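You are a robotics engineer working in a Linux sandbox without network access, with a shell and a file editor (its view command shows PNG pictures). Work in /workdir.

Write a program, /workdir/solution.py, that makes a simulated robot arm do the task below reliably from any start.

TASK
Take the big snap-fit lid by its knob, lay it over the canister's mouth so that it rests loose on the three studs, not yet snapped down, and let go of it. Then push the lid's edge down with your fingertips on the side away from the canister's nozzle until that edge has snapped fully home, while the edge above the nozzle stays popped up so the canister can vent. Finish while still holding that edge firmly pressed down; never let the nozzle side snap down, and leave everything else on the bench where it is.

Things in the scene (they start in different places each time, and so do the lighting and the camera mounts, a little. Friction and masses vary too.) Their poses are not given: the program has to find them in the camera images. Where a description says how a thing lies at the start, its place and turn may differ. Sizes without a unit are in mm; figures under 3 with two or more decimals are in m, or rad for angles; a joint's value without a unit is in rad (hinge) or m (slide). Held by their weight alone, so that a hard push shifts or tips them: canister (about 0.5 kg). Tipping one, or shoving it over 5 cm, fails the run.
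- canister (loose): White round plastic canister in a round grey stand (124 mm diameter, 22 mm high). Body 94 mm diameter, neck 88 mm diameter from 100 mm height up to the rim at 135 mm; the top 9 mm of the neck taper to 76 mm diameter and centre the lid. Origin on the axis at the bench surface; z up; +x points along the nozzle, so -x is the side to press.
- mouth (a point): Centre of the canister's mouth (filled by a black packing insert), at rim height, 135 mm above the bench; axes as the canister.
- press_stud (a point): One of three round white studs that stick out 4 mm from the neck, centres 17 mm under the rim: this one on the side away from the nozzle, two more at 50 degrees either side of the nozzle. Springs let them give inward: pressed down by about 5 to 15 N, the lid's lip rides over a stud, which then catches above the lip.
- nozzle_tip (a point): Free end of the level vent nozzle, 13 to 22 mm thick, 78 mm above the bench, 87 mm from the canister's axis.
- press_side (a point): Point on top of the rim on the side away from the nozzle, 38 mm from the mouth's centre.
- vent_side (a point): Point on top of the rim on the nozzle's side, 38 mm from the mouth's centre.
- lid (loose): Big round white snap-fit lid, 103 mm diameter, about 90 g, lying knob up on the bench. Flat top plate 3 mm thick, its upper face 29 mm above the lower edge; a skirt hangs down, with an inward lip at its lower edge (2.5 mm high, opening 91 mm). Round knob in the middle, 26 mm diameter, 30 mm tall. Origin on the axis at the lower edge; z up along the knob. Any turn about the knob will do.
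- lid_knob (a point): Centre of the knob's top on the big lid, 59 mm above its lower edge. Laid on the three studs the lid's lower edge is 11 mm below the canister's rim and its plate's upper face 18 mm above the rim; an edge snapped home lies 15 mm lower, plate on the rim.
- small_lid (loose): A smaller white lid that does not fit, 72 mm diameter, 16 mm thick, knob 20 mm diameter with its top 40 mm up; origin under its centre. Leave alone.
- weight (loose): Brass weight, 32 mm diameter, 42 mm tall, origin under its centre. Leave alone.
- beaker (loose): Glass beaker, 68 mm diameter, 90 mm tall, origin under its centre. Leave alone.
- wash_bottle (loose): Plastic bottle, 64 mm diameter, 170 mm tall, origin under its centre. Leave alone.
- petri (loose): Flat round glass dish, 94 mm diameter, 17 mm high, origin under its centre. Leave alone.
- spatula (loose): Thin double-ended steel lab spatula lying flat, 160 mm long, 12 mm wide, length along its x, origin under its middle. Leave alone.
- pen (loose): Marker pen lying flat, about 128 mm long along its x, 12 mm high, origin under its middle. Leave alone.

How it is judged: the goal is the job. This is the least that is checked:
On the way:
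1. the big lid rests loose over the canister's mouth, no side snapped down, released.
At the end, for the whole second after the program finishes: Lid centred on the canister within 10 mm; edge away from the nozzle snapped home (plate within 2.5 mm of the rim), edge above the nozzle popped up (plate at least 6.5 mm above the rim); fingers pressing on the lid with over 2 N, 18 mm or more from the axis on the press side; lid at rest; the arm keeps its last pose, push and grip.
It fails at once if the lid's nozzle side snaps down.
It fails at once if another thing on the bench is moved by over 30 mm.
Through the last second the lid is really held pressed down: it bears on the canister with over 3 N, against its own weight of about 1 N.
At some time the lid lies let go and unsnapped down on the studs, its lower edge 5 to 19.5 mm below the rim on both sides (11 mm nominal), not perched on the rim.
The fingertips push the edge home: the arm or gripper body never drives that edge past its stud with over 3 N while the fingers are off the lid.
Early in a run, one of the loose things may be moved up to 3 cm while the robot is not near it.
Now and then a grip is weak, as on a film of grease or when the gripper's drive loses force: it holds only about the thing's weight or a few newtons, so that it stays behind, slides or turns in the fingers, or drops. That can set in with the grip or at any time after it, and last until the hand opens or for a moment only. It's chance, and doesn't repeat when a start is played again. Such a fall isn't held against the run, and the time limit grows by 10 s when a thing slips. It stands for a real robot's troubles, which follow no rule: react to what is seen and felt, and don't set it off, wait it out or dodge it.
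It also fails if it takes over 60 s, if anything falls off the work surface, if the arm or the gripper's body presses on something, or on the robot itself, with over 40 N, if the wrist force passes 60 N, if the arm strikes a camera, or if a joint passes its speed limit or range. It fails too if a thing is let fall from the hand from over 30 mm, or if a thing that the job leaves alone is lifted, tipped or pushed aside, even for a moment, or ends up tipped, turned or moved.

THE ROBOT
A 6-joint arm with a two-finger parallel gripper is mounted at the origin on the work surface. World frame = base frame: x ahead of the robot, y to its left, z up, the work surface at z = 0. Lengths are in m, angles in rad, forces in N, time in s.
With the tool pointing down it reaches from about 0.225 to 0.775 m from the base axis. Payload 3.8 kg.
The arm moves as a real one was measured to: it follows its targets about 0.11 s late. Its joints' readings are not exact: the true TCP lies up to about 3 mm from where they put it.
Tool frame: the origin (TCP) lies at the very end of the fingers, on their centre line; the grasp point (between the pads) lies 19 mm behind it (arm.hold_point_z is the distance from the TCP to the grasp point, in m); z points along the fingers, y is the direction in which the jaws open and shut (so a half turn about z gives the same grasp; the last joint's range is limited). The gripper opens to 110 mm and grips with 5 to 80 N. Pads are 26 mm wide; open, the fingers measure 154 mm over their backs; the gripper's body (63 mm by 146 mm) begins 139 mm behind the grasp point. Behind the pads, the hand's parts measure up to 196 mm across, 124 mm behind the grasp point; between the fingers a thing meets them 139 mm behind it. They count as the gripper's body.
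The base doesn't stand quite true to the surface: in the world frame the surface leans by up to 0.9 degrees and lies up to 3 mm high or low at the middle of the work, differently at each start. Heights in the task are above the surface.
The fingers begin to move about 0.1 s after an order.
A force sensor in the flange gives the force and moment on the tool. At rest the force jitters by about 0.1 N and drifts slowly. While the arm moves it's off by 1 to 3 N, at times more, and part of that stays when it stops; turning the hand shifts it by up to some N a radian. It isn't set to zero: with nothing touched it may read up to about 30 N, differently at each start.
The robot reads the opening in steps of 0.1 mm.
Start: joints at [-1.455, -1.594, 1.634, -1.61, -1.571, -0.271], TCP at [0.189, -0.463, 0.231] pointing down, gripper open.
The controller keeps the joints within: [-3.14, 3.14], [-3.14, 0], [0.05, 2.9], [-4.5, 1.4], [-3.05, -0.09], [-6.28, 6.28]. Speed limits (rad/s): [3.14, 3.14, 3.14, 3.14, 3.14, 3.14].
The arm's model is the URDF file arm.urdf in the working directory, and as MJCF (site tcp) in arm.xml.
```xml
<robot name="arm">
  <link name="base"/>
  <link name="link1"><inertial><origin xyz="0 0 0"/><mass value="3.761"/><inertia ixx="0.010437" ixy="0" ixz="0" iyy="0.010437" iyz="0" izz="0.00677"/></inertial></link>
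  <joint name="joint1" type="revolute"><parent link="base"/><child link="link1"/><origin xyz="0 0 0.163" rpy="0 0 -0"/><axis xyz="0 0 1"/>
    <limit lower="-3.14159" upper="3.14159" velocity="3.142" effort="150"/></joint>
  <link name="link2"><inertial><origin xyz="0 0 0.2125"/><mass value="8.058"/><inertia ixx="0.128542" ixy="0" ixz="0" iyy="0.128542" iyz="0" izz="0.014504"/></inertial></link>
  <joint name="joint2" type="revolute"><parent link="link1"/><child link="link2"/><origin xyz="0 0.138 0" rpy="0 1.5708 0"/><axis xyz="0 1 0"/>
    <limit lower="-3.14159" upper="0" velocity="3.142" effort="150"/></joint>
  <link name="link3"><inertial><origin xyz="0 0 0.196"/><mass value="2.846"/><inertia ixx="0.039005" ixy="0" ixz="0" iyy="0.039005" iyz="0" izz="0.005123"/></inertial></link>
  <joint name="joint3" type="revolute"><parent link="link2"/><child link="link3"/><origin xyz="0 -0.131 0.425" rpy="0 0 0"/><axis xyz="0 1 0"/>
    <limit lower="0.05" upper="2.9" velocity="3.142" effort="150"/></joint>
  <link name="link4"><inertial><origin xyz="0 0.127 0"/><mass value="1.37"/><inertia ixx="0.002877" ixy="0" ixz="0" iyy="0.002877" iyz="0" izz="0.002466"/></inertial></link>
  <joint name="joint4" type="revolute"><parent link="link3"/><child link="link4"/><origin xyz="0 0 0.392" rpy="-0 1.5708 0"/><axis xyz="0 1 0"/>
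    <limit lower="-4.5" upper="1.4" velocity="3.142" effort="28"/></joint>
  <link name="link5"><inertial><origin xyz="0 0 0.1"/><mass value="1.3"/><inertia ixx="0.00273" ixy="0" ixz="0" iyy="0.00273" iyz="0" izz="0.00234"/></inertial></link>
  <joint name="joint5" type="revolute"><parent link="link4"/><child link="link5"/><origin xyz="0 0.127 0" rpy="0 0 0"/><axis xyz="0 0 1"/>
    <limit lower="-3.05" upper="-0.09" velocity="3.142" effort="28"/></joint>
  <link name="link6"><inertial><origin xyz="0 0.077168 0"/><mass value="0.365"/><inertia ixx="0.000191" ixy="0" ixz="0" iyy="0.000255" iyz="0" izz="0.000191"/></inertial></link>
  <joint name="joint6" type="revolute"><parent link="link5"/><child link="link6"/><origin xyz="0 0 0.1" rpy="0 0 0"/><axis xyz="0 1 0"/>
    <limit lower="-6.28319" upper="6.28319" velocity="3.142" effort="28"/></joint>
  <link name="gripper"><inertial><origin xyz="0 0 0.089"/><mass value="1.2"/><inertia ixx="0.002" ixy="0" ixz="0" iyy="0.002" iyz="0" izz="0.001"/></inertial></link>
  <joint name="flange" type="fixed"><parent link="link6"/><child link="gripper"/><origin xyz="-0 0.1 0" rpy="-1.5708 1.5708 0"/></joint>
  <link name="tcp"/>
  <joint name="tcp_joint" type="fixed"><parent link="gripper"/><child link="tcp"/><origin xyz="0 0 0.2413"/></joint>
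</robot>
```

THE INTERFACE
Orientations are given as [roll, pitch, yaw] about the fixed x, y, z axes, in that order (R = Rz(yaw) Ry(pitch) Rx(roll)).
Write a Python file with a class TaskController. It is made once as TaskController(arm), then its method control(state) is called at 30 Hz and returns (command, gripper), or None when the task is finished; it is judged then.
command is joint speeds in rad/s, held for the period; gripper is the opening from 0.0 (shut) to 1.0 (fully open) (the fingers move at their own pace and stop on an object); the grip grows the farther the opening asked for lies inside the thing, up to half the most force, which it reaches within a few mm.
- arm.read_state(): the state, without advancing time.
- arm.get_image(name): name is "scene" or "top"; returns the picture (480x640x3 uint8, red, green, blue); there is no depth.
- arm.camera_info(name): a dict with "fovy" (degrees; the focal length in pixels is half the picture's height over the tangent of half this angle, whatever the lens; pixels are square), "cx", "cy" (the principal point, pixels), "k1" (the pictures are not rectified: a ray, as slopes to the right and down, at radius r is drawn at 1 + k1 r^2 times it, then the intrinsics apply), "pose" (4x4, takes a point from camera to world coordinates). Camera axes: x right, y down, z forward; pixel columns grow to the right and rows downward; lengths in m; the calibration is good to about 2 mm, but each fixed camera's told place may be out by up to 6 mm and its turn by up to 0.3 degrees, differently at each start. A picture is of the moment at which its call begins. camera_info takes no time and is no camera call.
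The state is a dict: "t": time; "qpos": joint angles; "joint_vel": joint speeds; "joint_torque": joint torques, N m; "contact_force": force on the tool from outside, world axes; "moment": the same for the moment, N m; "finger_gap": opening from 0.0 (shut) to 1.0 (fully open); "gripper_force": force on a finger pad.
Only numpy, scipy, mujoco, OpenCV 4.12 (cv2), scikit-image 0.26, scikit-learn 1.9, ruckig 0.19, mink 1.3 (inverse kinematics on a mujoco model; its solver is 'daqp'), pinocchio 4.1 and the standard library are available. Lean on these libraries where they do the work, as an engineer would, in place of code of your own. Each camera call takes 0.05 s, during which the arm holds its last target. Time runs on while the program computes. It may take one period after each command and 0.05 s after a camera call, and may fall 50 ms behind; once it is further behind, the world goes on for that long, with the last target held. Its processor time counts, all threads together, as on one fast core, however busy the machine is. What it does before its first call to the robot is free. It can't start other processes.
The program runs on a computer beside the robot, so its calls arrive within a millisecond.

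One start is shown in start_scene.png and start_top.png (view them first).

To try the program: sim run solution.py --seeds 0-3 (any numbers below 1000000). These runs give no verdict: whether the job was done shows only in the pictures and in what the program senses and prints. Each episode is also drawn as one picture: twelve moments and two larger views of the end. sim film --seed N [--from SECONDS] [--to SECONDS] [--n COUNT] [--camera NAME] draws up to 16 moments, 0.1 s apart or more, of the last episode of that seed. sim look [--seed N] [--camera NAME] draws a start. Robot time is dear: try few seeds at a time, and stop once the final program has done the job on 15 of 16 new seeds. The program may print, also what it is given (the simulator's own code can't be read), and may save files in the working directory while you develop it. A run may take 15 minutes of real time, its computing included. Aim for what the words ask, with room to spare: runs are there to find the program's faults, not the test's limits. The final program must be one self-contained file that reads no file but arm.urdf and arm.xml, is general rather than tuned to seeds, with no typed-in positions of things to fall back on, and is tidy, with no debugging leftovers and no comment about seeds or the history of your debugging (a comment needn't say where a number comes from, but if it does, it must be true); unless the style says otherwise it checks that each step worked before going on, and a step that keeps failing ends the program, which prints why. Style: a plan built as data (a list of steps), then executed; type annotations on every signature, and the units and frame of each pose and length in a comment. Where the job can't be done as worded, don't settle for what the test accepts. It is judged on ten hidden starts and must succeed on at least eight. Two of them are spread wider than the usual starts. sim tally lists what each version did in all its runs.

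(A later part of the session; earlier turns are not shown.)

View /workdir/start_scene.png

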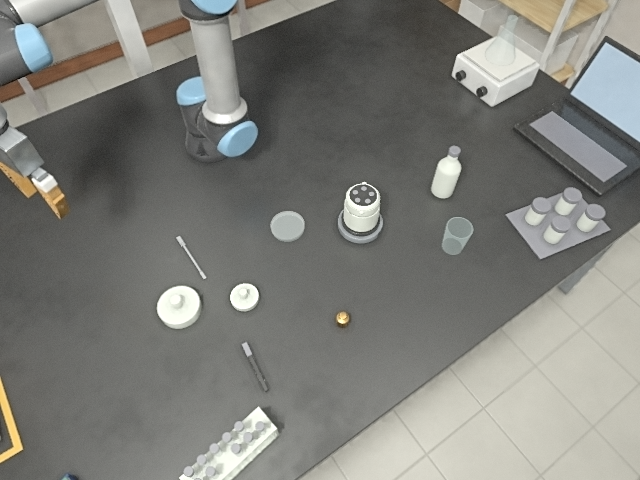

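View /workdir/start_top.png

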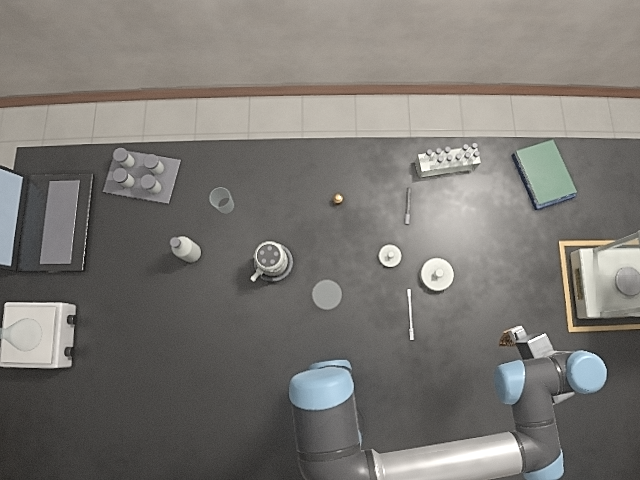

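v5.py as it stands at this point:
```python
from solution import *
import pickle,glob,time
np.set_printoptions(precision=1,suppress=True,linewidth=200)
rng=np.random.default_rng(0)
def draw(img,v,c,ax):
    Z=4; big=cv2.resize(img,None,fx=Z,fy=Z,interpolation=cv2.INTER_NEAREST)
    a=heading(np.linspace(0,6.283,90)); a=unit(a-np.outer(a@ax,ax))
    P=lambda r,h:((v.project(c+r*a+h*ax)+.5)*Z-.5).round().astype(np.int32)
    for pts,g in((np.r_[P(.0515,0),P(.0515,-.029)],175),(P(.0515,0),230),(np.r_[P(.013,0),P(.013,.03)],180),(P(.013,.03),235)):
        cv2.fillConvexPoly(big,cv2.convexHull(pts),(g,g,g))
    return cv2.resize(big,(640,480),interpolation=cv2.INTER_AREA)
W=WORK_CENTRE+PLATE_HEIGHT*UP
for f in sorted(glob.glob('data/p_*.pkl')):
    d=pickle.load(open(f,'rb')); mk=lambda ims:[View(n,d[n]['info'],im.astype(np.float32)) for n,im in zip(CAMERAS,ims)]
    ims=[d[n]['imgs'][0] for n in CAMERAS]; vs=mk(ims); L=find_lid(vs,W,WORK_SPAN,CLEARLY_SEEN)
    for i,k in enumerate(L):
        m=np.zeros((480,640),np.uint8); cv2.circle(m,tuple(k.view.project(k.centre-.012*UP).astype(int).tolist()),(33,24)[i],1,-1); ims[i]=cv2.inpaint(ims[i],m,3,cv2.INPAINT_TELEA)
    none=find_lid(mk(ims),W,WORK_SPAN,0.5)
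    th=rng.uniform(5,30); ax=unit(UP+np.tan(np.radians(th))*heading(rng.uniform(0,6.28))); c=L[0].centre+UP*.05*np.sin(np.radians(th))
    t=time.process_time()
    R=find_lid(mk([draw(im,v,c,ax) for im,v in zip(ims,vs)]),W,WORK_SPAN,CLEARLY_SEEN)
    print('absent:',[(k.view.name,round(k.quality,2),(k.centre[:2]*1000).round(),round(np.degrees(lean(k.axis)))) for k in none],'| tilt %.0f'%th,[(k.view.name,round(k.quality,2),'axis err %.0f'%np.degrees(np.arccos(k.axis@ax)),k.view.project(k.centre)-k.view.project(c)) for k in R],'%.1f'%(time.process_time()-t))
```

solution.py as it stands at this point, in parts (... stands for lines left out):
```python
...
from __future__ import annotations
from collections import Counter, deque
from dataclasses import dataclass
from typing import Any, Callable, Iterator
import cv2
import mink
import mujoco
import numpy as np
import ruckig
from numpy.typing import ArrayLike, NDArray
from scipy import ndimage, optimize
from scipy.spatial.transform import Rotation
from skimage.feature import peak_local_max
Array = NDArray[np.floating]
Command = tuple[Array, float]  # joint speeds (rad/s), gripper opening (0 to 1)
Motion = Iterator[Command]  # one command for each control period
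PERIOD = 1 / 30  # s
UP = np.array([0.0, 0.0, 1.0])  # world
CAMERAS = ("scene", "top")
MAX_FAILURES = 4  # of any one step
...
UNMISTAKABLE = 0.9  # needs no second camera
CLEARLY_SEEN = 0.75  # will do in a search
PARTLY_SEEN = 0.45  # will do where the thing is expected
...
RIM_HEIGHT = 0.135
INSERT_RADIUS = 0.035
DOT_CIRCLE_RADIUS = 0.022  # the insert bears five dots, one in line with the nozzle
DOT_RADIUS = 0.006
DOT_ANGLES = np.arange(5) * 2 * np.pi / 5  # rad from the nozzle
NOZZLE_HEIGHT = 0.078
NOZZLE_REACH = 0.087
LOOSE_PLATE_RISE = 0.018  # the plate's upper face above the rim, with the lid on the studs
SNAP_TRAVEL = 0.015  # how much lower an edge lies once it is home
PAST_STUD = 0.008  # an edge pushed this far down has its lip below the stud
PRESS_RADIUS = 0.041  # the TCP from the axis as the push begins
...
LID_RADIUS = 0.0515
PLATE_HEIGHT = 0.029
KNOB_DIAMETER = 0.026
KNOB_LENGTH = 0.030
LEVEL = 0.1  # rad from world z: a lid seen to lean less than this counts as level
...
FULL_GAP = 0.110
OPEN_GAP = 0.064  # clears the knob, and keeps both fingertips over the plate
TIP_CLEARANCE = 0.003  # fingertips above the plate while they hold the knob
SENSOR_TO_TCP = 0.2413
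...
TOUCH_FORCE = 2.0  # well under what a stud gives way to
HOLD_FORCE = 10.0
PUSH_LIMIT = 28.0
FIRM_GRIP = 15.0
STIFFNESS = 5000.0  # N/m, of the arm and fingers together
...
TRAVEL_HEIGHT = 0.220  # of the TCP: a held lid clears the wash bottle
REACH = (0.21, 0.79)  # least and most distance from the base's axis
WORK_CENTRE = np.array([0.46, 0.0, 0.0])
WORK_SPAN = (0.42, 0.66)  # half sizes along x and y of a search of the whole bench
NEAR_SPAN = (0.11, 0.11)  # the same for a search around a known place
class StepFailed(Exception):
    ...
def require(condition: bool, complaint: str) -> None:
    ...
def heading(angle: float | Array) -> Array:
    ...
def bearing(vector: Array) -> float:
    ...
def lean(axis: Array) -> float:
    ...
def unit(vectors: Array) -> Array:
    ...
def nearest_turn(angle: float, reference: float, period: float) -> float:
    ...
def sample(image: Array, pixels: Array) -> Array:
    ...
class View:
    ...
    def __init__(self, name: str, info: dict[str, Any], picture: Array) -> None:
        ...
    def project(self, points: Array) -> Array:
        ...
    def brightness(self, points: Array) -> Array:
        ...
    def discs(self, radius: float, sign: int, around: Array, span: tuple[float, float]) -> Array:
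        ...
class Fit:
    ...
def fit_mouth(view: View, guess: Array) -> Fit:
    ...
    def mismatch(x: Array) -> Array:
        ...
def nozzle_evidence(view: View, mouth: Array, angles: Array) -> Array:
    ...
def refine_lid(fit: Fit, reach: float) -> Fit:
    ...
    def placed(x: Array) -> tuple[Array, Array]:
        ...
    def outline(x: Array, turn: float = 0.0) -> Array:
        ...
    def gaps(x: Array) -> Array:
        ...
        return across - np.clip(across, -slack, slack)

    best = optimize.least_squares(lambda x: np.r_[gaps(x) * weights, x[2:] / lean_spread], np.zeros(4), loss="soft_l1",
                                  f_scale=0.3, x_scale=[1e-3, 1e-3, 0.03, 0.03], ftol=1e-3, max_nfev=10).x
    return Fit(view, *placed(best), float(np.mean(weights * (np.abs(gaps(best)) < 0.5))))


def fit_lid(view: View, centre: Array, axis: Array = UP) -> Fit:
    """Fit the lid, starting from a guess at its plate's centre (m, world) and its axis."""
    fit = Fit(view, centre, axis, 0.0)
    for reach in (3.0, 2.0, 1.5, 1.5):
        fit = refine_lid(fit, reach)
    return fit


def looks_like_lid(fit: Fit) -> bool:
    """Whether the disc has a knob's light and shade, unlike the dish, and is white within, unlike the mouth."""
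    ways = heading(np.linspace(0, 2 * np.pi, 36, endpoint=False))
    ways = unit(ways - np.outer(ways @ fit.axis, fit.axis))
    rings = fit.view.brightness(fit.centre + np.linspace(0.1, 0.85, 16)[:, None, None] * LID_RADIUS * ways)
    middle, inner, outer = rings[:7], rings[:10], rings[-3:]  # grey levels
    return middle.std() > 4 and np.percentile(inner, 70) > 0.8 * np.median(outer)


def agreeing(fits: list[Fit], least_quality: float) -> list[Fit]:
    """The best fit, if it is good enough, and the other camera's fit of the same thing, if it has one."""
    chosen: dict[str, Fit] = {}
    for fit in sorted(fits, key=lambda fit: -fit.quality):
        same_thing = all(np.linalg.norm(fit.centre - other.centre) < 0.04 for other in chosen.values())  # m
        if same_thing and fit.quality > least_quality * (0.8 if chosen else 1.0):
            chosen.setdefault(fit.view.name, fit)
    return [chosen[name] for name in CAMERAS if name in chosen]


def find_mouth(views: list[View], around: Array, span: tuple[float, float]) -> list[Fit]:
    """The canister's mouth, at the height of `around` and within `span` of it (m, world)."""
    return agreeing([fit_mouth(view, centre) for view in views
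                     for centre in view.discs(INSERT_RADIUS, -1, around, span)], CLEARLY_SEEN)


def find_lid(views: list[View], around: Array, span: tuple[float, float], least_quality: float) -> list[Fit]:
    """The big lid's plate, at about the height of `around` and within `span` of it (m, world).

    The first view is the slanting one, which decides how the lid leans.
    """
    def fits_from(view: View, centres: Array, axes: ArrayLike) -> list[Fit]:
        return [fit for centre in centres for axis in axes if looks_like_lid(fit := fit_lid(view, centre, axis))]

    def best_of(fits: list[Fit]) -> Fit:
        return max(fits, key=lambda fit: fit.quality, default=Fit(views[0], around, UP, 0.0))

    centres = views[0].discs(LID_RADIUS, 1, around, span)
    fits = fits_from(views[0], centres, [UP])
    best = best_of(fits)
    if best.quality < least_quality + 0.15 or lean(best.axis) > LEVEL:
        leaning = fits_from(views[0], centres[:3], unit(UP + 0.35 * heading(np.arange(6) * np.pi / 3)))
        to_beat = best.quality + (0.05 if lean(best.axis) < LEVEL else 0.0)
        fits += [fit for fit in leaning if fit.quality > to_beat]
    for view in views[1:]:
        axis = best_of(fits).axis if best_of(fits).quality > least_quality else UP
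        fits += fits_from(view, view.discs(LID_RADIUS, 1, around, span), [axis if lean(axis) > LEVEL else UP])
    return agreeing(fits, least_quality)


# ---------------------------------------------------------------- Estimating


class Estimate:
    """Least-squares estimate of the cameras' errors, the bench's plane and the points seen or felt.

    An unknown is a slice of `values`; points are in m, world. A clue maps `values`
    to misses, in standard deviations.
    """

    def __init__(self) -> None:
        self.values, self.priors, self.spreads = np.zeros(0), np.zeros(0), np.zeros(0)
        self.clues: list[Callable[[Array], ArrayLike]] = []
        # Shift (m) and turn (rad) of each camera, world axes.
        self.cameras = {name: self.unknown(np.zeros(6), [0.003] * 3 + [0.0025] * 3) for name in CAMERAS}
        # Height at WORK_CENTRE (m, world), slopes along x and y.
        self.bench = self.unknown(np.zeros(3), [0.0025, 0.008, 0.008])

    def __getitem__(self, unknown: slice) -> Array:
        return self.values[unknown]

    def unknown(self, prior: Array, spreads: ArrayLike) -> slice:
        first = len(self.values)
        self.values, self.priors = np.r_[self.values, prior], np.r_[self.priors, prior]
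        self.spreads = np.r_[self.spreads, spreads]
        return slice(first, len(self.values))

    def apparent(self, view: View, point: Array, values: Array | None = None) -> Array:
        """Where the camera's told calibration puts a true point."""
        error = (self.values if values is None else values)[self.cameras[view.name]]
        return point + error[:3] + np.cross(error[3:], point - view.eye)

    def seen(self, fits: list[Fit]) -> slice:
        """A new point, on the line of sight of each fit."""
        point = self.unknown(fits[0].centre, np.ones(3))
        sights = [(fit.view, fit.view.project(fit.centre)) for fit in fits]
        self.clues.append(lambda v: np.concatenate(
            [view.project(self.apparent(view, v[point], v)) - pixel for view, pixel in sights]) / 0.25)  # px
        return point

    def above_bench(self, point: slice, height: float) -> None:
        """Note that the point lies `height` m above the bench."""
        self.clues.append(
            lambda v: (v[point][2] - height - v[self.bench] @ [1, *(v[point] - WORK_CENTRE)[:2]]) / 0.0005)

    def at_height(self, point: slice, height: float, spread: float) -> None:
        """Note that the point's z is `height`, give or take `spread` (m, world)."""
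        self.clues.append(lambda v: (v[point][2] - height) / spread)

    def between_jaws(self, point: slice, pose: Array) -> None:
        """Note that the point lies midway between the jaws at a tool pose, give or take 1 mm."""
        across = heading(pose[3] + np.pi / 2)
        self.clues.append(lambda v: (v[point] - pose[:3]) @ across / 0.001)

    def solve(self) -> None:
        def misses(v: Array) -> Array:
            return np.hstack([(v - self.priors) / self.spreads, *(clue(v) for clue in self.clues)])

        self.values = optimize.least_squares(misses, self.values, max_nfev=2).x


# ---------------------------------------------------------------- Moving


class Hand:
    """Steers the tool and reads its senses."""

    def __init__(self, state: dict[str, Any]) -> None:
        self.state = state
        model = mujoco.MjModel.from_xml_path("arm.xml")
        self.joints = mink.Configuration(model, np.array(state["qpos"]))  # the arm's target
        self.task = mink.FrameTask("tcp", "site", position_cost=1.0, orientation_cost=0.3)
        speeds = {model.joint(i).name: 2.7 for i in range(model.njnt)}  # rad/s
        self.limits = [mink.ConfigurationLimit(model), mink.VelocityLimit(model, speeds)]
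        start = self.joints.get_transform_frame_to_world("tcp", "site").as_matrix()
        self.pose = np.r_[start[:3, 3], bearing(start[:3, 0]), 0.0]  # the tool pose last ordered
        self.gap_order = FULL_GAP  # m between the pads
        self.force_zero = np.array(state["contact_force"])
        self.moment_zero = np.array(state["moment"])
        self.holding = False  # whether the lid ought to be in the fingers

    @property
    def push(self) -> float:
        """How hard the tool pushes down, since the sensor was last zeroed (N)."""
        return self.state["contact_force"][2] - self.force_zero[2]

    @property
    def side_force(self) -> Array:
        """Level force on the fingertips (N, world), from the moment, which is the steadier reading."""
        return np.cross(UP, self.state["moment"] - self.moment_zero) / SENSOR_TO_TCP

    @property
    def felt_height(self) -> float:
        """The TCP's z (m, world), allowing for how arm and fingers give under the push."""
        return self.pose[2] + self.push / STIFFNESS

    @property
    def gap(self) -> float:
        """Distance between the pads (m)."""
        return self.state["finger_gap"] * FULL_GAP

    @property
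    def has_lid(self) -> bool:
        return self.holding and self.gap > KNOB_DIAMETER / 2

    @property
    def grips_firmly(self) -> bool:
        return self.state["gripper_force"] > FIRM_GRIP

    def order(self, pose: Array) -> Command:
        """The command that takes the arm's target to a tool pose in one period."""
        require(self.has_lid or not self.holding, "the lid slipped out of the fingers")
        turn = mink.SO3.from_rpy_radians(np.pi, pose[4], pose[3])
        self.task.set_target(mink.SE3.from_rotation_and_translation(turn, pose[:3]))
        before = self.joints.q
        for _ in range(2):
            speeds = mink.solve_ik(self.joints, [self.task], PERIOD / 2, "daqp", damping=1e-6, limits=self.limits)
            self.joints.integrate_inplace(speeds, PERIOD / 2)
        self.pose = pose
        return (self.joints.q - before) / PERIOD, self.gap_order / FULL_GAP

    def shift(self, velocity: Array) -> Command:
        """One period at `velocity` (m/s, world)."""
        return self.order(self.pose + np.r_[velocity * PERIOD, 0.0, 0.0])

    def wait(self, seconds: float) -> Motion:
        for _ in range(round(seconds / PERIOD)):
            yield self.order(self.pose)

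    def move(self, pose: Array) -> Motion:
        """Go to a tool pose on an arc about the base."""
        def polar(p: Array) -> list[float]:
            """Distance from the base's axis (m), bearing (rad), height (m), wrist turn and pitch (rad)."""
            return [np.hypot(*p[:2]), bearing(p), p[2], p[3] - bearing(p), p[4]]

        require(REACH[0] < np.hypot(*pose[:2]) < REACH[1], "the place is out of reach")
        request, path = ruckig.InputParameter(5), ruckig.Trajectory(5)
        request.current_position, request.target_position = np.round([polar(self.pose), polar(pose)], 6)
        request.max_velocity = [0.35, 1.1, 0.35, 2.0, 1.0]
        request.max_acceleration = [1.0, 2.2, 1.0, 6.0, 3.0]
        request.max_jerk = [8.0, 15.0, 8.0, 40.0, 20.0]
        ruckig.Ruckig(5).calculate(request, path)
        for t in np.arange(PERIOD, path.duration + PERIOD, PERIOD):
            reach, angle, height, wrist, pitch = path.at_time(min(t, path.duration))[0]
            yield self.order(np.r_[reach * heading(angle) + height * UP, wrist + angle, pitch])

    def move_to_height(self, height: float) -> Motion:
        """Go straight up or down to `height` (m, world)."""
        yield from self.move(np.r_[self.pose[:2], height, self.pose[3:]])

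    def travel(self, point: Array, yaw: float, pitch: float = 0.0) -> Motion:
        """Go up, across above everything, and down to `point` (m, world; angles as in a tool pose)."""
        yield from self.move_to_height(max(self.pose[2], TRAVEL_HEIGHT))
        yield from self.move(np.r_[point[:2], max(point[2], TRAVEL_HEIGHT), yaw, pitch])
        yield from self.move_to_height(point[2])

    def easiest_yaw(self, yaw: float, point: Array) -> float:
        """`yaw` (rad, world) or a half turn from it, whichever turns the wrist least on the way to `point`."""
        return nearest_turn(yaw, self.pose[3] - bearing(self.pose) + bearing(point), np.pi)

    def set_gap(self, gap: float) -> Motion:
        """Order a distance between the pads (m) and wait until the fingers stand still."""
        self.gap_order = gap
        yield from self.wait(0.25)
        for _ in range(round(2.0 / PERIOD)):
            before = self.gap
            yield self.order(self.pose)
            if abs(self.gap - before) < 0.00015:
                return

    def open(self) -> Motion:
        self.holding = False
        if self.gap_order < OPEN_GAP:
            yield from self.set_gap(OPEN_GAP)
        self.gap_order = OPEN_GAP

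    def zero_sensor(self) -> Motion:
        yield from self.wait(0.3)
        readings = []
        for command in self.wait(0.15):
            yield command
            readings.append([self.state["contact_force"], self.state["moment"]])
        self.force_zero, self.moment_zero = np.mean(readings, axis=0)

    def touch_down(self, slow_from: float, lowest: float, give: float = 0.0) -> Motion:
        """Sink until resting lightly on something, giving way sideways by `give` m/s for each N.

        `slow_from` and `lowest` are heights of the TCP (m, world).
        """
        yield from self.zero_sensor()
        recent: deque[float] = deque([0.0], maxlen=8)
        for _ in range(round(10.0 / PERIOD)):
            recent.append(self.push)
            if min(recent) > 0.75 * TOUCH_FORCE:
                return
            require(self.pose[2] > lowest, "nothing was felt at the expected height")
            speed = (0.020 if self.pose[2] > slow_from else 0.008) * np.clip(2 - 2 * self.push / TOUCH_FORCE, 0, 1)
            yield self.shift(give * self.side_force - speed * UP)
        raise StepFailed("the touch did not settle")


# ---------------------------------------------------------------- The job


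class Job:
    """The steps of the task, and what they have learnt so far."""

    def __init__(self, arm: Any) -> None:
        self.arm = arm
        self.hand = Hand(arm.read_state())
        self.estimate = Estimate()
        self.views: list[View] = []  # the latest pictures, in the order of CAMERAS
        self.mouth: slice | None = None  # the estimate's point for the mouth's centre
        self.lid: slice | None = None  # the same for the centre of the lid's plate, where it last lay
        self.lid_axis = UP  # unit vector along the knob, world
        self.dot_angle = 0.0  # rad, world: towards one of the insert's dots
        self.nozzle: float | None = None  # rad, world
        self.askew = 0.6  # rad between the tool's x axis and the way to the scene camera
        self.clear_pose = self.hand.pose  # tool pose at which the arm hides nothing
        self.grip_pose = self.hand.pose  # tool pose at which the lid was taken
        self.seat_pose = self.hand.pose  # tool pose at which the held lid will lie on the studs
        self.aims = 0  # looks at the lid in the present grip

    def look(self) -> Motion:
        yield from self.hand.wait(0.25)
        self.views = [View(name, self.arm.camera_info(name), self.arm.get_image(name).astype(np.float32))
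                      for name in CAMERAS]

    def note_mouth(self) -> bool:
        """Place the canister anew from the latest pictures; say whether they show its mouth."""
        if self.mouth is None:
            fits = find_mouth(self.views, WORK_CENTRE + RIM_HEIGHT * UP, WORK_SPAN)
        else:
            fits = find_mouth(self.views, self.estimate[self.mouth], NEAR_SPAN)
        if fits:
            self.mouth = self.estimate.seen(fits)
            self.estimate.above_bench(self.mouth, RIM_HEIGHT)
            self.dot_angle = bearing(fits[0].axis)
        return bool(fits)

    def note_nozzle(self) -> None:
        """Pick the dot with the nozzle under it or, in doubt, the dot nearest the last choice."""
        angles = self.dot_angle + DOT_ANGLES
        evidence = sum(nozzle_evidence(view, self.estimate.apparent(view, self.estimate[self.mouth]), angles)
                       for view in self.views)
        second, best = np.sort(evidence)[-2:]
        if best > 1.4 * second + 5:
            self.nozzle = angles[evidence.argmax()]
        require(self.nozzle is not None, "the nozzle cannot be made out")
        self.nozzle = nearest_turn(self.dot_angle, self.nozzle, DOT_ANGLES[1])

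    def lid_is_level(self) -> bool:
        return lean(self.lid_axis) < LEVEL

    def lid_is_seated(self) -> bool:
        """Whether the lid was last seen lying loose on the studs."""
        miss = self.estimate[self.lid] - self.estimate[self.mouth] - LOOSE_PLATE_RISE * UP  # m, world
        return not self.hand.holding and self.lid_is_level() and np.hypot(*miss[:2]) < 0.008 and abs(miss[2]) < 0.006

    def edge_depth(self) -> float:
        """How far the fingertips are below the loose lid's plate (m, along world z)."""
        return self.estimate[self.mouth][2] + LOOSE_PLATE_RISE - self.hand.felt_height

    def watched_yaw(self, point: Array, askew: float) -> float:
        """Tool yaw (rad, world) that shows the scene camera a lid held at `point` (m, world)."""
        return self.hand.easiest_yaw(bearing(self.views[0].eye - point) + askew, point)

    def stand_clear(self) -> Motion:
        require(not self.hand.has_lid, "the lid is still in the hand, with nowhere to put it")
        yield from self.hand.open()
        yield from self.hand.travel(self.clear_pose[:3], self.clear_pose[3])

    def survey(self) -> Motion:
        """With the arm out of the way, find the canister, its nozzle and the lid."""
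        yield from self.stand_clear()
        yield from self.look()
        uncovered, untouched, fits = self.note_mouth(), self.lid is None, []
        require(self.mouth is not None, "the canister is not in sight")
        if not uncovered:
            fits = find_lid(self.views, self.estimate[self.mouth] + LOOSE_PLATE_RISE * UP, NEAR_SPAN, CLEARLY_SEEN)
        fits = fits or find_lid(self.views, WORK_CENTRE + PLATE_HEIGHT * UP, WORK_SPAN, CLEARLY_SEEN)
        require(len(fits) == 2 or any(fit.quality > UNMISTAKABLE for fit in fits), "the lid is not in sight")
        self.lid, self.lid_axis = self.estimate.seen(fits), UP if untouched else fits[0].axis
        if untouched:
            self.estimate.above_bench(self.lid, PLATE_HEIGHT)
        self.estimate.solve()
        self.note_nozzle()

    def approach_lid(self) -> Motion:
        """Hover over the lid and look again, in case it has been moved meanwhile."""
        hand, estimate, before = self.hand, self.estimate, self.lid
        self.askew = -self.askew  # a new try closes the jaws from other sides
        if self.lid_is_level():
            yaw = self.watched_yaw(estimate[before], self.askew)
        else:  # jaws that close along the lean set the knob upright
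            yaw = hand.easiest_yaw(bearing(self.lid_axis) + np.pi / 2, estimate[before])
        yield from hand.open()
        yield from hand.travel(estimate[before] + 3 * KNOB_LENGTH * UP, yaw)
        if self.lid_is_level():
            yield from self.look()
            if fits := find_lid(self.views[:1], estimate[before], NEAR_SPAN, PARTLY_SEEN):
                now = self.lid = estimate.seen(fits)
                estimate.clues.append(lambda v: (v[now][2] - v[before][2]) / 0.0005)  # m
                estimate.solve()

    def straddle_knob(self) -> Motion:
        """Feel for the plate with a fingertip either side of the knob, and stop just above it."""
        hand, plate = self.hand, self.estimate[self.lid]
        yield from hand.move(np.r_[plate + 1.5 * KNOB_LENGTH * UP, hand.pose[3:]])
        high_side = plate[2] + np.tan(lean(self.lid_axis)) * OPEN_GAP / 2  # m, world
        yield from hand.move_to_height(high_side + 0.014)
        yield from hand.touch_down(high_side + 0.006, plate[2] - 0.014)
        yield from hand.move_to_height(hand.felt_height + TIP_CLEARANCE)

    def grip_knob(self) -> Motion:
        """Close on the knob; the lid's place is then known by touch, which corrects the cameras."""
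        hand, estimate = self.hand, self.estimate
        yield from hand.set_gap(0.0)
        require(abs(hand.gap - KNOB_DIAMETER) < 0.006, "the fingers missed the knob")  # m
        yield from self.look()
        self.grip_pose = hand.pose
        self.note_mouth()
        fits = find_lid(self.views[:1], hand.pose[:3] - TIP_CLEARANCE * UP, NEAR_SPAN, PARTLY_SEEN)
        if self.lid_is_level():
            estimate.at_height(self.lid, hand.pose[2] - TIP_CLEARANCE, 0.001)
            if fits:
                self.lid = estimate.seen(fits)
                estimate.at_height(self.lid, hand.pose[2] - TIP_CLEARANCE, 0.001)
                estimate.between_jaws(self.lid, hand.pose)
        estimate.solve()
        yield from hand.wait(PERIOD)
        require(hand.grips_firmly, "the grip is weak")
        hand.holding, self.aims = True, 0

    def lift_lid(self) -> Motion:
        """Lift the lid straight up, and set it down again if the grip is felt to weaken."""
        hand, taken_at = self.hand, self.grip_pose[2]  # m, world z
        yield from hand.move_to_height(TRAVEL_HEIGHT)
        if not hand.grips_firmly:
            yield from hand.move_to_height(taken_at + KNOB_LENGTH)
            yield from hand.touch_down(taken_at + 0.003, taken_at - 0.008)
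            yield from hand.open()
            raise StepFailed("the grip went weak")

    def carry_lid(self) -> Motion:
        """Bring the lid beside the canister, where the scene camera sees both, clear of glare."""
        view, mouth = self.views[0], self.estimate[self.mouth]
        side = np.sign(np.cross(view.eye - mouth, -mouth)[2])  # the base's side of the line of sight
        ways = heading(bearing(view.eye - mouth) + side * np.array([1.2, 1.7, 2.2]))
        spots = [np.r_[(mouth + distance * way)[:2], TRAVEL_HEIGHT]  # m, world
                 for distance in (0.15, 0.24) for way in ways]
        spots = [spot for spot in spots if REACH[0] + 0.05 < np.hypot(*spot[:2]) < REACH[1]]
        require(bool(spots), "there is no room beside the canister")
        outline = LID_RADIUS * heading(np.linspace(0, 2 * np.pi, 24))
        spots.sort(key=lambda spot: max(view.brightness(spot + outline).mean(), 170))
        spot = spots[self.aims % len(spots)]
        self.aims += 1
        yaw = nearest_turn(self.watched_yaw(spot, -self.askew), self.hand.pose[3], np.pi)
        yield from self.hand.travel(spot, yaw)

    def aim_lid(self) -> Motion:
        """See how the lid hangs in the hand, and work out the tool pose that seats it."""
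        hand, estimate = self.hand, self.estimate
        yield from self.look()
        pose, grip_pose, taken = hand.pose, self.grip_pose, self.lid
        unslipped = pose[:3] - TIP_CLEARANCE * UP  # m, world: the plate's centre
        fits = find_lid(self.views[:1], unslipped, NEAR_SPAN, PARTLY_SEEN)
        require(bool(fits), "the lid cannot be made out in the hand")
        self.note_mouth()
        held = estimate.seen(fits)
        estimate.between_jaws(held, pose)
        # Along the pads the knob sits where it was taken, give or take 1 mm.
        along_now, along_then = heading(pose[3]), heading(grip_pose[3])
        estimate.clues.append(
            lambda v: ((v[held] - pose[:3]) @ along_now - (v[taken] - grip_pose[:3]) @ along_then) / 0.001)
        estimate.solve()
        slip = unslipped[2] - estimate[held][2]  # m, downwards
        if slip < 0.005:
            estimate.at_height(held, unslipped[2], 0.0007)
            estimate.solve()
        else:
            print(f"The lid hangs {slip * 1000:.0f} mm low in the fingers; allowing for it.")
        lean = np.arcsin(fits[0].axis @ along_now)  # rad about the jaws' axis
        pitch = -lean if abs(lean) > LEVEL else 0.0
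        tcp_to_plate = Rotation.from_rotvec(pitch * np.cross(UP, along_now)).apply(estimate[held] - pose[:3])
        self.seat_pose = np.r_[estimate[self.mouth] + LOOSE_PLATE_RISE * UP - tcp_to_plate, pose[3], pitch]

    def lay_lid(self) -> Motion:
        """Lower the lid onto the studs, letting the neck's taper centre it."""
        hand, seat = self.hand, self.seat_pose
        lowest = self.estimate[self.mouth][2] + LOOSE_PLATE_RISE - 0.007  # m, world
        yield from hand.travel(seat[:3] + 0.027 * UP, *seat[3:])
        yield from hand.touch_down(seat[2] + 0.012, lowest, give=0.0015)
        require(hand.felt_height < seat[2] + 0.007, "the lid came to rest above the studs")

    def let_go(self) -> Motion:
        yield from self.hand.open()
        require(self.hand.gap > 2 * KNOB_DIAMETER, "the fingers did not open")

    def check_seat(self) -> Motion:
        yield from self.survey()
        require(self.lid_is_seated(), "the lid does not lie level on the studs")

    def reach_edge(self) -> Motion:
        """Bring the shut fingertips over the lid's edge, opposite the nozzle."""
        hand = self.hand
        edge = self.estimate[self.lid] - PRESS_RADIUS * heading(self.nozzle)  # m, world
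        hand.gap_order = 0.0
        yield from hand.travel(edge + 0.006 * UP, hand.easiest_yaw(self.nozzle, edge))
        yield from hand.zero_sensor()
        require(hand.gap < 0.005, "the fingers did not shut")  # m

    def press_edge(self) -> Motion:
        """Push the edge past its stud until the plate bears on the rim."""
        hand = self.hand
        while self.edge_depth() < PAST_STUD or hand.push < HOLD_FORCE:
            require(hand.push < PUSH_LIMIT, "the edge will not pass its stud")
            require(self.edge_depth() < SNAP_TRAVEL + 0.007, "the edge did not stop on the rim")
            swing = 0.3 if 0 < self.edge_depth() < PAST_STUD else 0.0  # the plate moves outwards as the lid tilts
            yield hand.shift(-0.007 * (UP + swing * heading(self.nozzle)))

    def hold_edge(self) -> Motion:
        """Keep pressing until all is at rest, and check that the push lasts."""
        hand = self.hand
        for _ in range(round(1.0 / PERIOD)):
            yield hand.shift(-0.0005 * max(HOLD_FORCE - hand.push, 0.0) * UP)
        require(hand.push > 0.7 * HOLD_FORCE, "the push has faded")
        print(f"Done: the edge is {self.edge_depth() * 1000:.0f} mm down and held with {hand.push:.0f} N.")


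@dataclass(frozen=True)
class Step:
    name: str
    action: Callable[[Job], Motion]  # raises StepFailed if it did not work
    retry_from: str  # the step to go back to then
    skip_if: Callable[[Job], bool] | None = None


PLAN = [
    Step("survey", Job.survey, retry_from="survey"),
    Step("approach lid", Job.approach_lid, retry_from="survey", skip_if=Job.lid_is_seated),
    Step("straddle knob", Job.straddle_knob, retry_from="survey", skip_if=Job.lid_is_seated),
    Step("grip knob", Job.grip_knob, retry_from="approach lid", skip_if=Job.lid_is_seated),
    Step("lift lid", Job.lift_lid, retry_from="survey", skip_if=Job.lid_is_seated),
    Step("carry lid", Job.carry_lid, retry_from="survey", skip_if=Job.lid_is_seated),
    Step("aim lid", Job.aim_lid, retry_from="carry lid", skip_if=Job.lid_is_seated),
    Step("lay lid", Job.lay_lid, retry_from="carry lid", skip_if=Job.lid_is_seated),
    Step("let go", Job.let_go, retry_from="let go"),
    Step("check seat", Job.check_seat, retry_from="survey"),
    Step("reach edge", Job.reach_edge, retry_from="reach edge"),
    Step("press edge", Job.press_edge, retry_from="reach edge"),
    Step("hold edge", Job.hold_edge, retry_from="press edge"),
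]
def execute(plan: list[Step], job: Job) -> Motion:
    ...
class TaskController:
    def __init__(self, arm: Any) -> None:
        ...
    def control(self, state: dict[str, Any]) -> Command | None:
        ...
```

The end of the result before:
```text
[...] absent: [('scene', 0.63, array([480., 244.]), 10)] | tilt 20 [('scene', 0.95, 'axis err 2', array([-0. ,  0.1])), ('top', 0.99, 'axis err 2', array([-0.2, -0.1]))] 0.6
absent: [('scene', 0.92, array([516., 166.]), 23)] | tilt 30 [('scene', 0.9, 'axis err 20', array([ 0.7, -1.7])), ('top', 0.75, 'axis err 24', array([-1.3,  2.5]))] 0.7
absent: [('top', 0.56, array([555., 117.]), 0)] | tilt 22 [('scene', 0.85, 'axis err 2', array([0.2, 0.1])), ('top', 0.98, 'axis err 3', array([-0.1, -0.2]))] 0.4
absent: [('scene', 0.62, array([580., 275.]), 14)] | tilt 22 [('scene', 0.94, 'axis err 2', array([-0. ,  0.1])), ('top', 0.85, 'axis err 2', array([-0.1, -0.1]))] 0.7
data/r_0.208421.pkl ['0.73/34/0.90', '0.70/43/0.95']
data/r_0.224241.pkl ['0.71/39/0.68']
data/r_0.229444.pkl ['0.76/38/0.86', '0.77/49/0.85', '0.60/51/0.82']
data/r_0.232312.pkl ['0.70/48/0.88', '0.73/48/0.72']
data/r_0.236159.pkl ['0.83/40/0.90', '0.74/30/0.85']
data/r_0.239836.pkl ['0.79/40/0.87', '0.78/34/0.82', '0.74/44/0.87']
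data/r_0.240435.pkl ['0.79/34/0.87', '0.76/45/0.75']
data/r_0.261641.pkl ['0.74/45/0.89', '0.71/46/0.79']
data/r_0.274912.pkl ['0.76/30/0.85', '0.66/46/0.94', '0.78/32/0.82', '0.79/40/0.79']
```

```bash
cd /workdir; cat edlib.py - > ed.py <<'E'
between('def looks_like_lid(','def agreeing(','')
between('def find_lid(','# ---------------------------------------------------------------- Estimating','''def in_line_with_canister(view: View, point: Array, mouth: Array) -> bool:
    """Whether the line of sight to `point` runs through the canister under `mouth` (m, world)."""
    core = mouth - np.outer(np.linspace(0, RIM_HEIGHT, 8), UP)  # m, world: along its axis
    return np.linalg.norm(np.cross(core - view.eye, unit(point - view.eye)), axis=1).min() < INSERT_RADIUS


def find_lid(views: list[View], around: Array, span: tuple[float, float], least_quality: float,
             bare_mouth: Array | None = None) -> list[Fit]:
    """The big lid's plate, at about the height of `around` and within `span` of it (m, world).

    The first view is the slanting one, which decides how the lid leans. A canister
    under `bare_mouth` (m, world) is passed over, as its outline is much like the lid's.
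    """
    def candidates(view: View) -> list[Array]:
        return [centre for centre in view.discs(LID_RADIUS, 1, around, span)
                if bare_mouth is None or not in_line_with_canister(view, centre, bare_mouth)]

    def best_of(fits: list[Fit]) -> Fit:
        return max(fits, key=lambda fit: fit.quality, default=Fit(views[0], around, UP, 0.0))

    centres = candidates(views[0])
    fits = [fit_lid(views[0], centre, UP) for centre in centres]
    best = best_of(fits)
    if best.quality < least_quality + 0.15 or lean(best.axis) > LEVEL:
        axes = unit(UP + 0.35 * heading(np.arange(6) * np.pi / 3))
        leaning = [fit_lid(views[0], centre, axis) for centre in centres[:3] for axis in axes]
        to_beat = best.quality + (0.05 if lean(best.axis) < LEVEL else 0.0)
        fits += [fit for fit in leaning if fit.quality > to_beat]
        best = best_of(fits)
    axis = best.axis if best.quality > least_quality and lean(best.axis) > LEVEL else UP
    fits += [fit_lid(view, centre, axis) for view in views[1:] for centre in candidates(view)]
    return agreeing(fits, least_quality)


''')
rep('axis: Array = UP) -> Fit','axis: Array) -> Fit')
between('        uncovered, untouched, fits =','        require(len(fits) == 2','''        uncovered, untouched, fits = self.note_mouth(), self.lid is None, []
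        require(self.mouth is not None, "the canister is not in sight")
        mouth = self.estimate[self.mouth]
        if not uncovered:
            fits = find_lid(self.views, mouth + LOOSE_PLATE_RISE * UP, NEAR_SPAN, CLEARLY_SEEN)
        fits = fits or find_lid(self.views, WORK_CENTRE + PLATE_HEIGHT * UP, WORK_SPAN, CLEARLY_SEEN, mouth)
''')
rep('''        yield from hand.move_to_height(high_side + 0.014)
''','''        yield from hand.move_to_height(high_side + (0.014 if self.lid_is_level() else 0.028))
''')
rep('Job.grip_knob, retry_from="approach lid"','Job.grip_knob, retry_from="survey"')
open('solution.py','w').write(s)
E
python3 ed.py; sed -i 's/none=find_lid(mk(ims),W,WORK_SPAN,0.5)/M=find_mouth(vs,WORK_CENTRE+RIM_HEIGHT*UP,WORK_SPAN)[0].centre; none=find_lid(mk(ims),W,WORK_SPAN,0.5,M)/; s/for im,v in zip(ims,vs)\]),W,WORK_SPAN,CLEARLY_SEEN)/for im,v in zip(ims,vs)]),W,WORK_SPAN,CLEARLY_SEEN,M)/' v5.py; OMP_NUM_THREADS=1 python3 v5.py; sed -n '/^class Job/,$p' solution.py
```

```text
absent: [] | tilt 21 [('scene', 0.92, 'axis err 2', array([-0.1,  0.2])), ('top', 1.0, 'axis err 2', array([-0. , -0.3]))] 0.5
absent: [] | tilt 6 [('scene', 1.0, 'axis err 2', array([-0.1,  0.1])), ('top', 1.0, 'axis err 1', array([ 0.1, -0.3]))] 0.3
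absent: [] | tilt 25 [('scene', 0.93, 'axis err 15', array([ 0.2, -1.3])), ('top', 0.98, 'axis err 3', array([-0.1,  0.1]))] 0.6
absent: [] | tilt 20 [('scene', 0.92, 'axis err 3', array([0.1, 0.1])), ('top', 0.98, 'axis err 3', array([-0., -0.]))] 0.4
absent: [] | tilt 19 [('scene', 0.97, 'axis err 15', array([ 0.6, -0.7])), ('top', 0.86, 'axis err 17', array([-1.3,  1.1]))] 0.5
absent: [] | tilt 25 [('scene', 0.9, 'axis err 10', array([-0.4, -1. ])), ('top', 0.81, 'axis err 22', array([-0. ,  2.4]))] 0.4
absent: [] | tilt 26 [('scene', 0.96, 'axis err 17', array([-0.9, -1.3])), ('top', 0.85, 'axis err 25', array([1. , 2.2]))] 0.5
absent: [] | tilt 23 [('scene', 0.8, 'axis err 3', array([-0. ,  0.1])), ('top', 0.99, 'axis err 5', array([0.2, 0.3]))] 0.4
absent: [] | tilt 27 [('scene', 0.85, 'axis err 2', array([0. , 0.1])), ('top', 0.92, 'axis err 5', array([-0.2, -0.3]))] 0.6
absent: [] | tilt 12 [('scene', 0.99, 'axis err 2', array([0. , 0.1])), ('top', 0.99, 'axis err 2', array([ 0.3, -0.2]))] 0.2
absent: [] | tilt 6 [('scene', 1.0, 'axis err 1', array([0., 0.])), ('top', 1.0, 'axis err 1', array([ 0.1, -0.3]))] 0.3
absent: [] | tilt 22 [('scene', 0.91, 'axis err 2', array([-0.1,  0.2])), ('top', 0.94, 'axis err 4', array([-0. , -0.1]))] 0.5
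absent: [] | tilt 20 [('scene', 0.95, 'axis err 2', array([-0. ,  0.1])), ('top', 0.99, 'axis err 2', array([-0.2, -0.1]))] 0.3
absent: [] | tilt 30 [('scene', 0.9, 'axis err 20', array([ 0.7, -1.7])), ('top', 0.75, 'axis err 24', array([-1.3,  2.5]))] 0.4
absent: [] | tilt 22 [('scene', 0.85, 'axis err 2', array([0.2, 0.1])), ('top', 0.98, 'axis err 3', array([-0.1, -0.2]))] 0.6
absent: [] | tilt 22 [('scene', 0.94, 'axis err 2', array([0. , 0.1])), ('top', 0.92, 'axis err 2', array([-0.1, -0.1]))] 0.5
class Job:
    """The steps of the task, and what they have learnt so far."""

    def __init__(self, arm: Any) -> None:
        self.arm = arm
        self.hand = Hand(arm.read_state())
        self.estimate = Estimate()
        self.views: list[View] = []  # the latest pictures, in the order of CAMERAS
        self.mouth: slice | None = None  # the estimate's point for the mouth's centre
        self.lid: slice | None = None  # the same for the centre of the lid's plate, where it last lay
        self.lid_axis = UP  # unit vector along the knob, world
        self.dot_angle = 0.0  # rad, world: towards one of the insert's dots
        self.nozzle: float | None = None  # rad, world
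        self.askew = 0.6  # rad between the tool's x axis and the way to the scene camera
        self.clear_pose = self.hand.pose  # tool pose at which the arm hides nothing
        self.grip_pose = self.hand.pose  # tool pose at which the lid was taken
        self.seat_pose = self.hand.pose  # tool pose at which the held lid will lie on the studs
        self.aims = 0  # looks at the lid in the present grip

    def look(self) -> Motion:
        yield from self.hand.wait(0.25)
        self.views = [View(name, self.arm.camera_info(name), self.arm.get_image(name).astype(np.float32))
                      for name in CAMERAS]

    def note_mouth(self) -> bool:
        """Place the canister anew from the latest pictures; say whether they show its mouth."""
        if self.mouth is None:
            fits = find_mouth(self.views, WORK_CENTRE + RIM_HEIGHT * UP, WORK_SPAN)
        else:
            fits = find_mouth(self.views, self.estimate[self.mouth], NEAR_SPAN)
        if fits:
            self.mouth = self.estimate.seen(fits)
            self.estimate.above_bench(self.mouth, RIM_HEIGHT)
            self.dot_angle = bearing(fits[0].axis)
        return bool(fits)

    def note_nozzle(self) -> None:
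        """Pick the dot with the nozzle under it or, in doubt, the dot nearest the last choice."""
        angles = self.dot_angle + DOT_ANGLES
        evidence = sum(nozzle_evidence(view, self.estimate.apparent(view, self.estimate[self.mouth]), angles)
                       for view in self.views)
        second, best = np.sort(evidence)[-2:]
        if best > 1.4 * second + 5:
            self.nozzle = angles[evidence.argmax()]
        require(self.nozzle is not None, "the nozzle cannot be made out")
        self.nozzle = nearest_turn(self.dot_angle, self.nozzle, DOT_ANGLES[1])

    def lid_is_level(self) -> bool:
        return lean(self.lid_axis) < LEVEL

    def lid_is_seated(self) -> bool:
        """Whether the lid was last seen lying loose on the studs."""
        miss = self.estimate[self.lid] - self.estimate[self.mouth] - LOOSE_PLATE_RISE * UP  # m, world
        return not self.hand.holding and self.lid_is_level() and np.hypot(*miss[:2]) < 0.008 and abs(miss[2]) < 0.006

    def edge_depth(self) -> float:
        """How far the fingertips are below the loose lid's plate (m, along world z)."""
        return self.estimate[self.mouth][2] + LOOSE_PLATE_RISE - self.hand.felt_height

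    def watched_yaw(self, point: Array, askew: float) -> float:
        """Tool yaw (rad, world) that shows the scene camera a lid held at `point` (m, world)."""
        return self.hand.easiest_yaw(bearing(self.views[0].eye - point) + askew, point)

    def stand_clear(self) -> Motion:
        require(not self.hand.has_lid, "the lid is still in the hand, with nowhere to put it")
        yield from self.hand.open()
        yield from self.hand.travel(self.clear_pose[:3], self.clear_pose[3])

    def survey(self) -> Motion:
        """With the arm out of the way, find the canister, its nozzle and the lid."""
        yield from self.stand_clear()
        yield from self.look()
        uncovered, untouched, fits = self.note_mouth(), self.lid is None, []
        require(self.mouth is not None, "the canister is not in sight")
        mouth = self.estimate[self.mouth]
        if not uncovered:
            fits = find_lid(self.views, mouth + LOOSE_PLATE_RISE * UP, NEAR_SPAN, CLEARLY_SEEN)
        fits = fits or find_lid(self.views, WORK_CENTRE + PLATE_HEIGHT * UP, WORK_SPAN, CLEARLY_SEEN, mouth)
        require(len(fits) == 2 or any(fit.quality > UNMISTAKABLE for fit in fits), "the lid is not in sight")
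        self.lid, self.lid_axis = self.estimate.seen(fits), UP if untouched else fits[0].axis
        if untouched:
            self.estimate.above_bench(self.lid, PLATE_HEIGHT)
        self.estimate.solve()
        self.note_nozzle()

    def approach_lid(self) -> Motion:
        """Hover over the lid and look again, in case it has been moved meanwhile."""
        hand, estimate, before = self.hand, self.estimate, self.lid
        self.askew = -self.askew  # a new try closes the jaws from other sides
        if self.lid_is_level():
            yaw = self.watched_yaw(estimate[before], self.askew)
        else:  # jaws that close along the lean set the knob upright
            yaw = hand.easiest_yaw(bearing(self.lid_axis) + np.pi / 2, estimate[before])
        yield from hand.open()
        yield from hand.travel(estimate[before] + 3 * KNOB_LENGTH * UP, yaw)
        if self.lid_is_level():
            yield from self.look()
            if fits := find_lid(self.views[:1], estimate[before], NEAR_SPAN, PARTLY_SEEN):
                now = self.lid = estimate.seen(fits)
                estimate.clues.append(lambda v: (v[now][2] - v[before][2]) / 0.0005)  # m
                estimate.solve()

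    def straddle_knob(self) -> Motion:
        """Feel for the plate with a fingertip either side of the knob, and stop just above it."""
        hand, plate = self.hand, self.estimate[self.lid]
        yield from hand.move(np.r_[plate + 1.5 * KNOB_LENGTH * UP, hand.pose[3:]])
        high_side = plate[2] + np.tan(lean(self.lid_axis)) * OPEN_GAP / 2  # m, world
        yield from hand.move_to_height(high_side + (0.014 if self.lid_is_level() else 0.028))
        yield from hand.touch_down(high_side + 0.006, plate[2] - 0.014)
        yield from hand.move_to_height(hand.felt_height + TIP_CLEARANCE)

    def grip_knob(self) -> Motion:
        """Close on the knob; the lid's place is then known by touch, which corrects the cameras."""
        hand, estimate = self.hand, self.estimate
        yield from hand.set_gap(0.0)
        require(abs(hand.gap - KNOB_DIAMETER) < 0.006, "the fingers missed the knob")  # m
        yield from self.look()
        self.grip_pose = hand.pose
        self.note_mouth()
        fits = find_lid(self.views[:1], hand.pose[:3] - TIP_CLEARANCE * UP, NEAR_SPAN, PARTLY_SEEN)
        if self.lid_is_level():
            estimate.at_height(self.lid, hand.pose[2] - TIP_CLEARANCE, 0.001)
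            if fits:
                self.lid = estimate.seen(fits)
                estimate.at_height(self.lid, hand.pose[2] - TIP_CLEARANCE, 0.001)
                estimate.between_jaws(self.lid, hand.pose)
        estimate.solve()
        yield from hand.wait(PERIOD)
        require(hand.grips_firmly, "the grip is weak")
        hand.holding, self.aims = True, 0

    def lift_lid(self) -> Motion:
        """Lift the lid straight up, and set it down again if the grip is felt to weaken."""
        hand, taken_at = self.hand, self.grip_pose[2]  # m, world z
        yield from hand.move_to_height(TRAVEL_HEIGHT)
        if not hand.grips_firmly:
            yield from hand.move_to_height(taken_at + KNOB_LENGTH)
            yield from hand.touch_down(taken_at + 0.003, taken_at - 0.008)
            yield from hand.open()
            raise StepFailed("the grip went weak")

    def carry_lid(self) -> Motion:
        """Bring the lid beside the canister, where the scene camera sees both, clear of glare."""
        view, mouth = self.views[0], self.estimate[self.mouth]
        side = np.sign(np.cross(view.eye - mouth, -mouth)[2])  # the base's side of the line of sight
        ways = heading(bearing(view.eye - mouth) + side * np.array([1.2, 1.7, 2.2]))
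        spots = [np.r_[(mouth + distance * way)[:2], TRAVEL_HEIGHT]  # m, world
                 for distance in (0.15, 0.24) for way in ways]
        spots = [spot for spot in spots if REACH[0] + 0.05 < np.hypot(*spot[:2]) < REACH[1]]
        require(bool(spots), "there is no room beside the canister")
        outline = LID_RADIUS * heading(np.linspace(0, 2 * np.pi, 24))
        spots.sort(key=lambda spot: max(view.brightness(spot + outline).mean(), 170))
        spot = spots[self.aims % len(spots)]
        self.aims += 1
        yaw = nearest_turn(self.watched_yaw(spot, -self.askew), self.hand.pose[3], np.pi)
        yield from self.hand.travel(spot, yaw)

    def aim_lid(self) -> Motion:
        """See how the lid hangs in the hand, and work out the tool pose that seats it."""
        hand, estimate = self.hand, self.estimate
        yield from self.look()
        pose, grip_pose, taken = hand.pose, self.grip_pose, self.lid
        unslipped = pose[:3] - TIP_CLEARANCE * UP  # m, world: the plate's centre
        fits = find_lid(self.views[:1], unslipped, NEAR_SPAN, PARTLY_SEEN)
        require(bool(fits), "the lid cannot be made out in the hand")
        self.note_mouth()
        held = estimate.seen(fits)
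        estimate.between_jaws(held, pose)
        # Along the pads the knob sits where it was taken, give or take 1 mm.
        along_now, along_then = heading(pose[3]), heading(grip_pose[3])
        estimate.clues.append(
            lambda v: ((v[held] - pose[:3]) @ along_now - (v[taken] - grip_pose[:3]) @ along_then) / 0.001)
        estimate.solve()
        slip = unslipped[2] - estimate[held][2]  # m, downwards
        if slip < 0.005:
            estimate.at_height(held, unslipped[2], 0.0007)
            estimate.solve()
        else:
            print(f"The lid hangs {slip * 1000:.0f} mm low in the fingers; allowing for it.")
        lean = np.arcsin(fits[0].axis @ along_now)  # rad about the jaws' axis
        pitch = -lean if abs(lean) > LEVEL else 0.0
        tcp_to_plate = Rotation.from_rotvec(pitch * np.cross(UP, along_now)).apply(estimate[held] - pose[:3])
        self.seat_pose = np.r_[estimate[self.mouth] + LOOSE_PLATE_RISE * UP - tcp_to_plate, pose[3], pitch]

    def lay_lid(self) -> Motion:
        """Lower the lid onto the studs, letting the neck's taper centre it."""
        hand, seat = self.hand, self.seat_pose
        lowest = self.estimate[self.mouth][2] + LOOSE_PLATE_RISE - 0.007  # m, world
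        yield from hand.travel(seat[:3] + 0.027 * UP, *seat[3:])
        yield from hand.touch_down(seat[2] + 0.012, lowest, give=0.0015)
        require(hand.felt_height < seat[2] + 0.007, "the lid came to rest above the studs")

    def let_go(self) -> Motion:
        yield from self.hand.open()
        require(self.hand.gap > 2 * KNOB_DIAMETER, "the fingers did not open")

    def check_seat(self) -> Motion:
        yield from self.survey()
        require(self.lid_is_seated(), "the lid does not lie level on the studs")

    def reach_edge(self) -> Motion:
        """Bring the shut fingertips over the lid's edge, opposite the nozzle."""
        hand = self.hand
        edge = self.estimate[self.lid] - PRESS_RADIUS * heading(self.nozzle)  # m, world
        hand.gap_order = 0.0
        yield from hand.travel(edge + 0.006 * UP, hand.easiest_yaw(self.nozzle, edge))
        yield from hand.zero_sensor()
        require(hand.gap < 0.005, "the fingers did not shut")  # m

    def press_edge(self) -> Motion:
        """Push the edge past its stud until the plate bears on the rim."""
        hand = self.hand
        while self.edge_depth() < PAST_STUD or hand.push < HOLD_FORCE:
            require(hand.push < PUSH_LIMIT, "the edge will not pass its stud")
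            require(self.edge_depth() < SNAP_TRAVEL + 0.007, "the edge did not stop on the rim")
            swing = 0.3 if 0 < self.edge_depth() < PAST_STUD else 0.0  # the plate moves outwards as the lid tilts
            yield hand.shift(-0.007 * (UP + swing * heading(self.nozzle)))

    def hold_edge(self) -> Motion:
        """Keep pressing until all is at rest, and check that the push lasts."""
        hand = self.hand
        for _ in range(round(1.0 / PERIOD)):
            yield hand.shift(-0.0005 * max(HOLD_FORCE - hand.push, 0.0) * UP)
        require(hand.push > 0.7 * HOLD_FORCE, "the push has faded")
        print(f"Done: the edge is {self.edge_depth() * 1000:.0f} mm down and held with {hand.push:.0f} N.")


@dataclass(frozen=True)
class Step:
    name: str
    action: Callable[[Job], Motion]  # raises StepFailed if it did not work
    retry_from: str  # the step to go back to then
    skip_if: Callable[[Job], bool] | None = None


PLAN = [
    Step("survey", Job.survey, retry_from="survey"),
    Step("approach lid", Job.approach_lid, retry_from="survey", skip_if=Job.lid_is_seated),
    Step("straddle knob", Job.straddle_knob, retry_from="survey", skip_if=Job.lid_is_seated),
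    Step("grip knob", Job.grip_knob, retry_from="survey", skip_if=Job.lid_is_seated),
    Step("lift lid", Job.lift_lid, retry_from="survey", skip_if=Job.lid_is_seated),
    Step("carry lid", Job.carry_lid, retry_from="survey", skip_if=Job.lid_is_seated),
    Step("aim lid", Job.aim_lid, retry_from="carry lid", skip_if=Job.lid_is_seated),
    Step("lay lid", Job.lay_lid, retry_from="carry lid", skip_if=Job.lid_is_seated),
    Step("let go", Job.let_go, retry_from="let go"),
    Step("check seat", Job.check_seat, retry_from="survey"),
    Step("reach edge", Job.reach_edge, retry_from="reach edge"),
    Step("press edge", Job.press_edge, retry_from="reach edge"),
    Step("hold edge", Job.hold_edge, retry_from="press edge"),
]


def execute(plan: list[Step], job: Job) -> Motion:
    """Run the steps in order, going back after a failure and stopping when one keeps failing."""
    names = [step.name for step in plan]
    failures: Counter[str] = Counter()
    index = 0
    while index < len(plan):
        step = plan[index]
        try:
            if not (step.skip_if and step.skip_if(job)):
                yield from step.action(job)
            index += 1
        except StepFailed as why:
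            failures[step.name] += 1
            print(f"Step '{step.name}' failed at {job.hand.state['t']:.1f} s: {why}.")
            if failures[step.name] >= MAX_FAILURES:
                print(f"Giving up: step '{step.name}' has failed {MAX_FAILURES} times.")
                return
            index = names.index(step.retry_from)


class TaskController:
    def __init__(self, arm: Any) -> None:
        cv2.setNumThreads(1)
        self.job = Job(arm)
        self.commands = execute(PLAN, self.job)

    def control(self, state: dict[str, Any]) -> Command | None:
        self.job.hand.state = state
        return next(self.commands, None)
```

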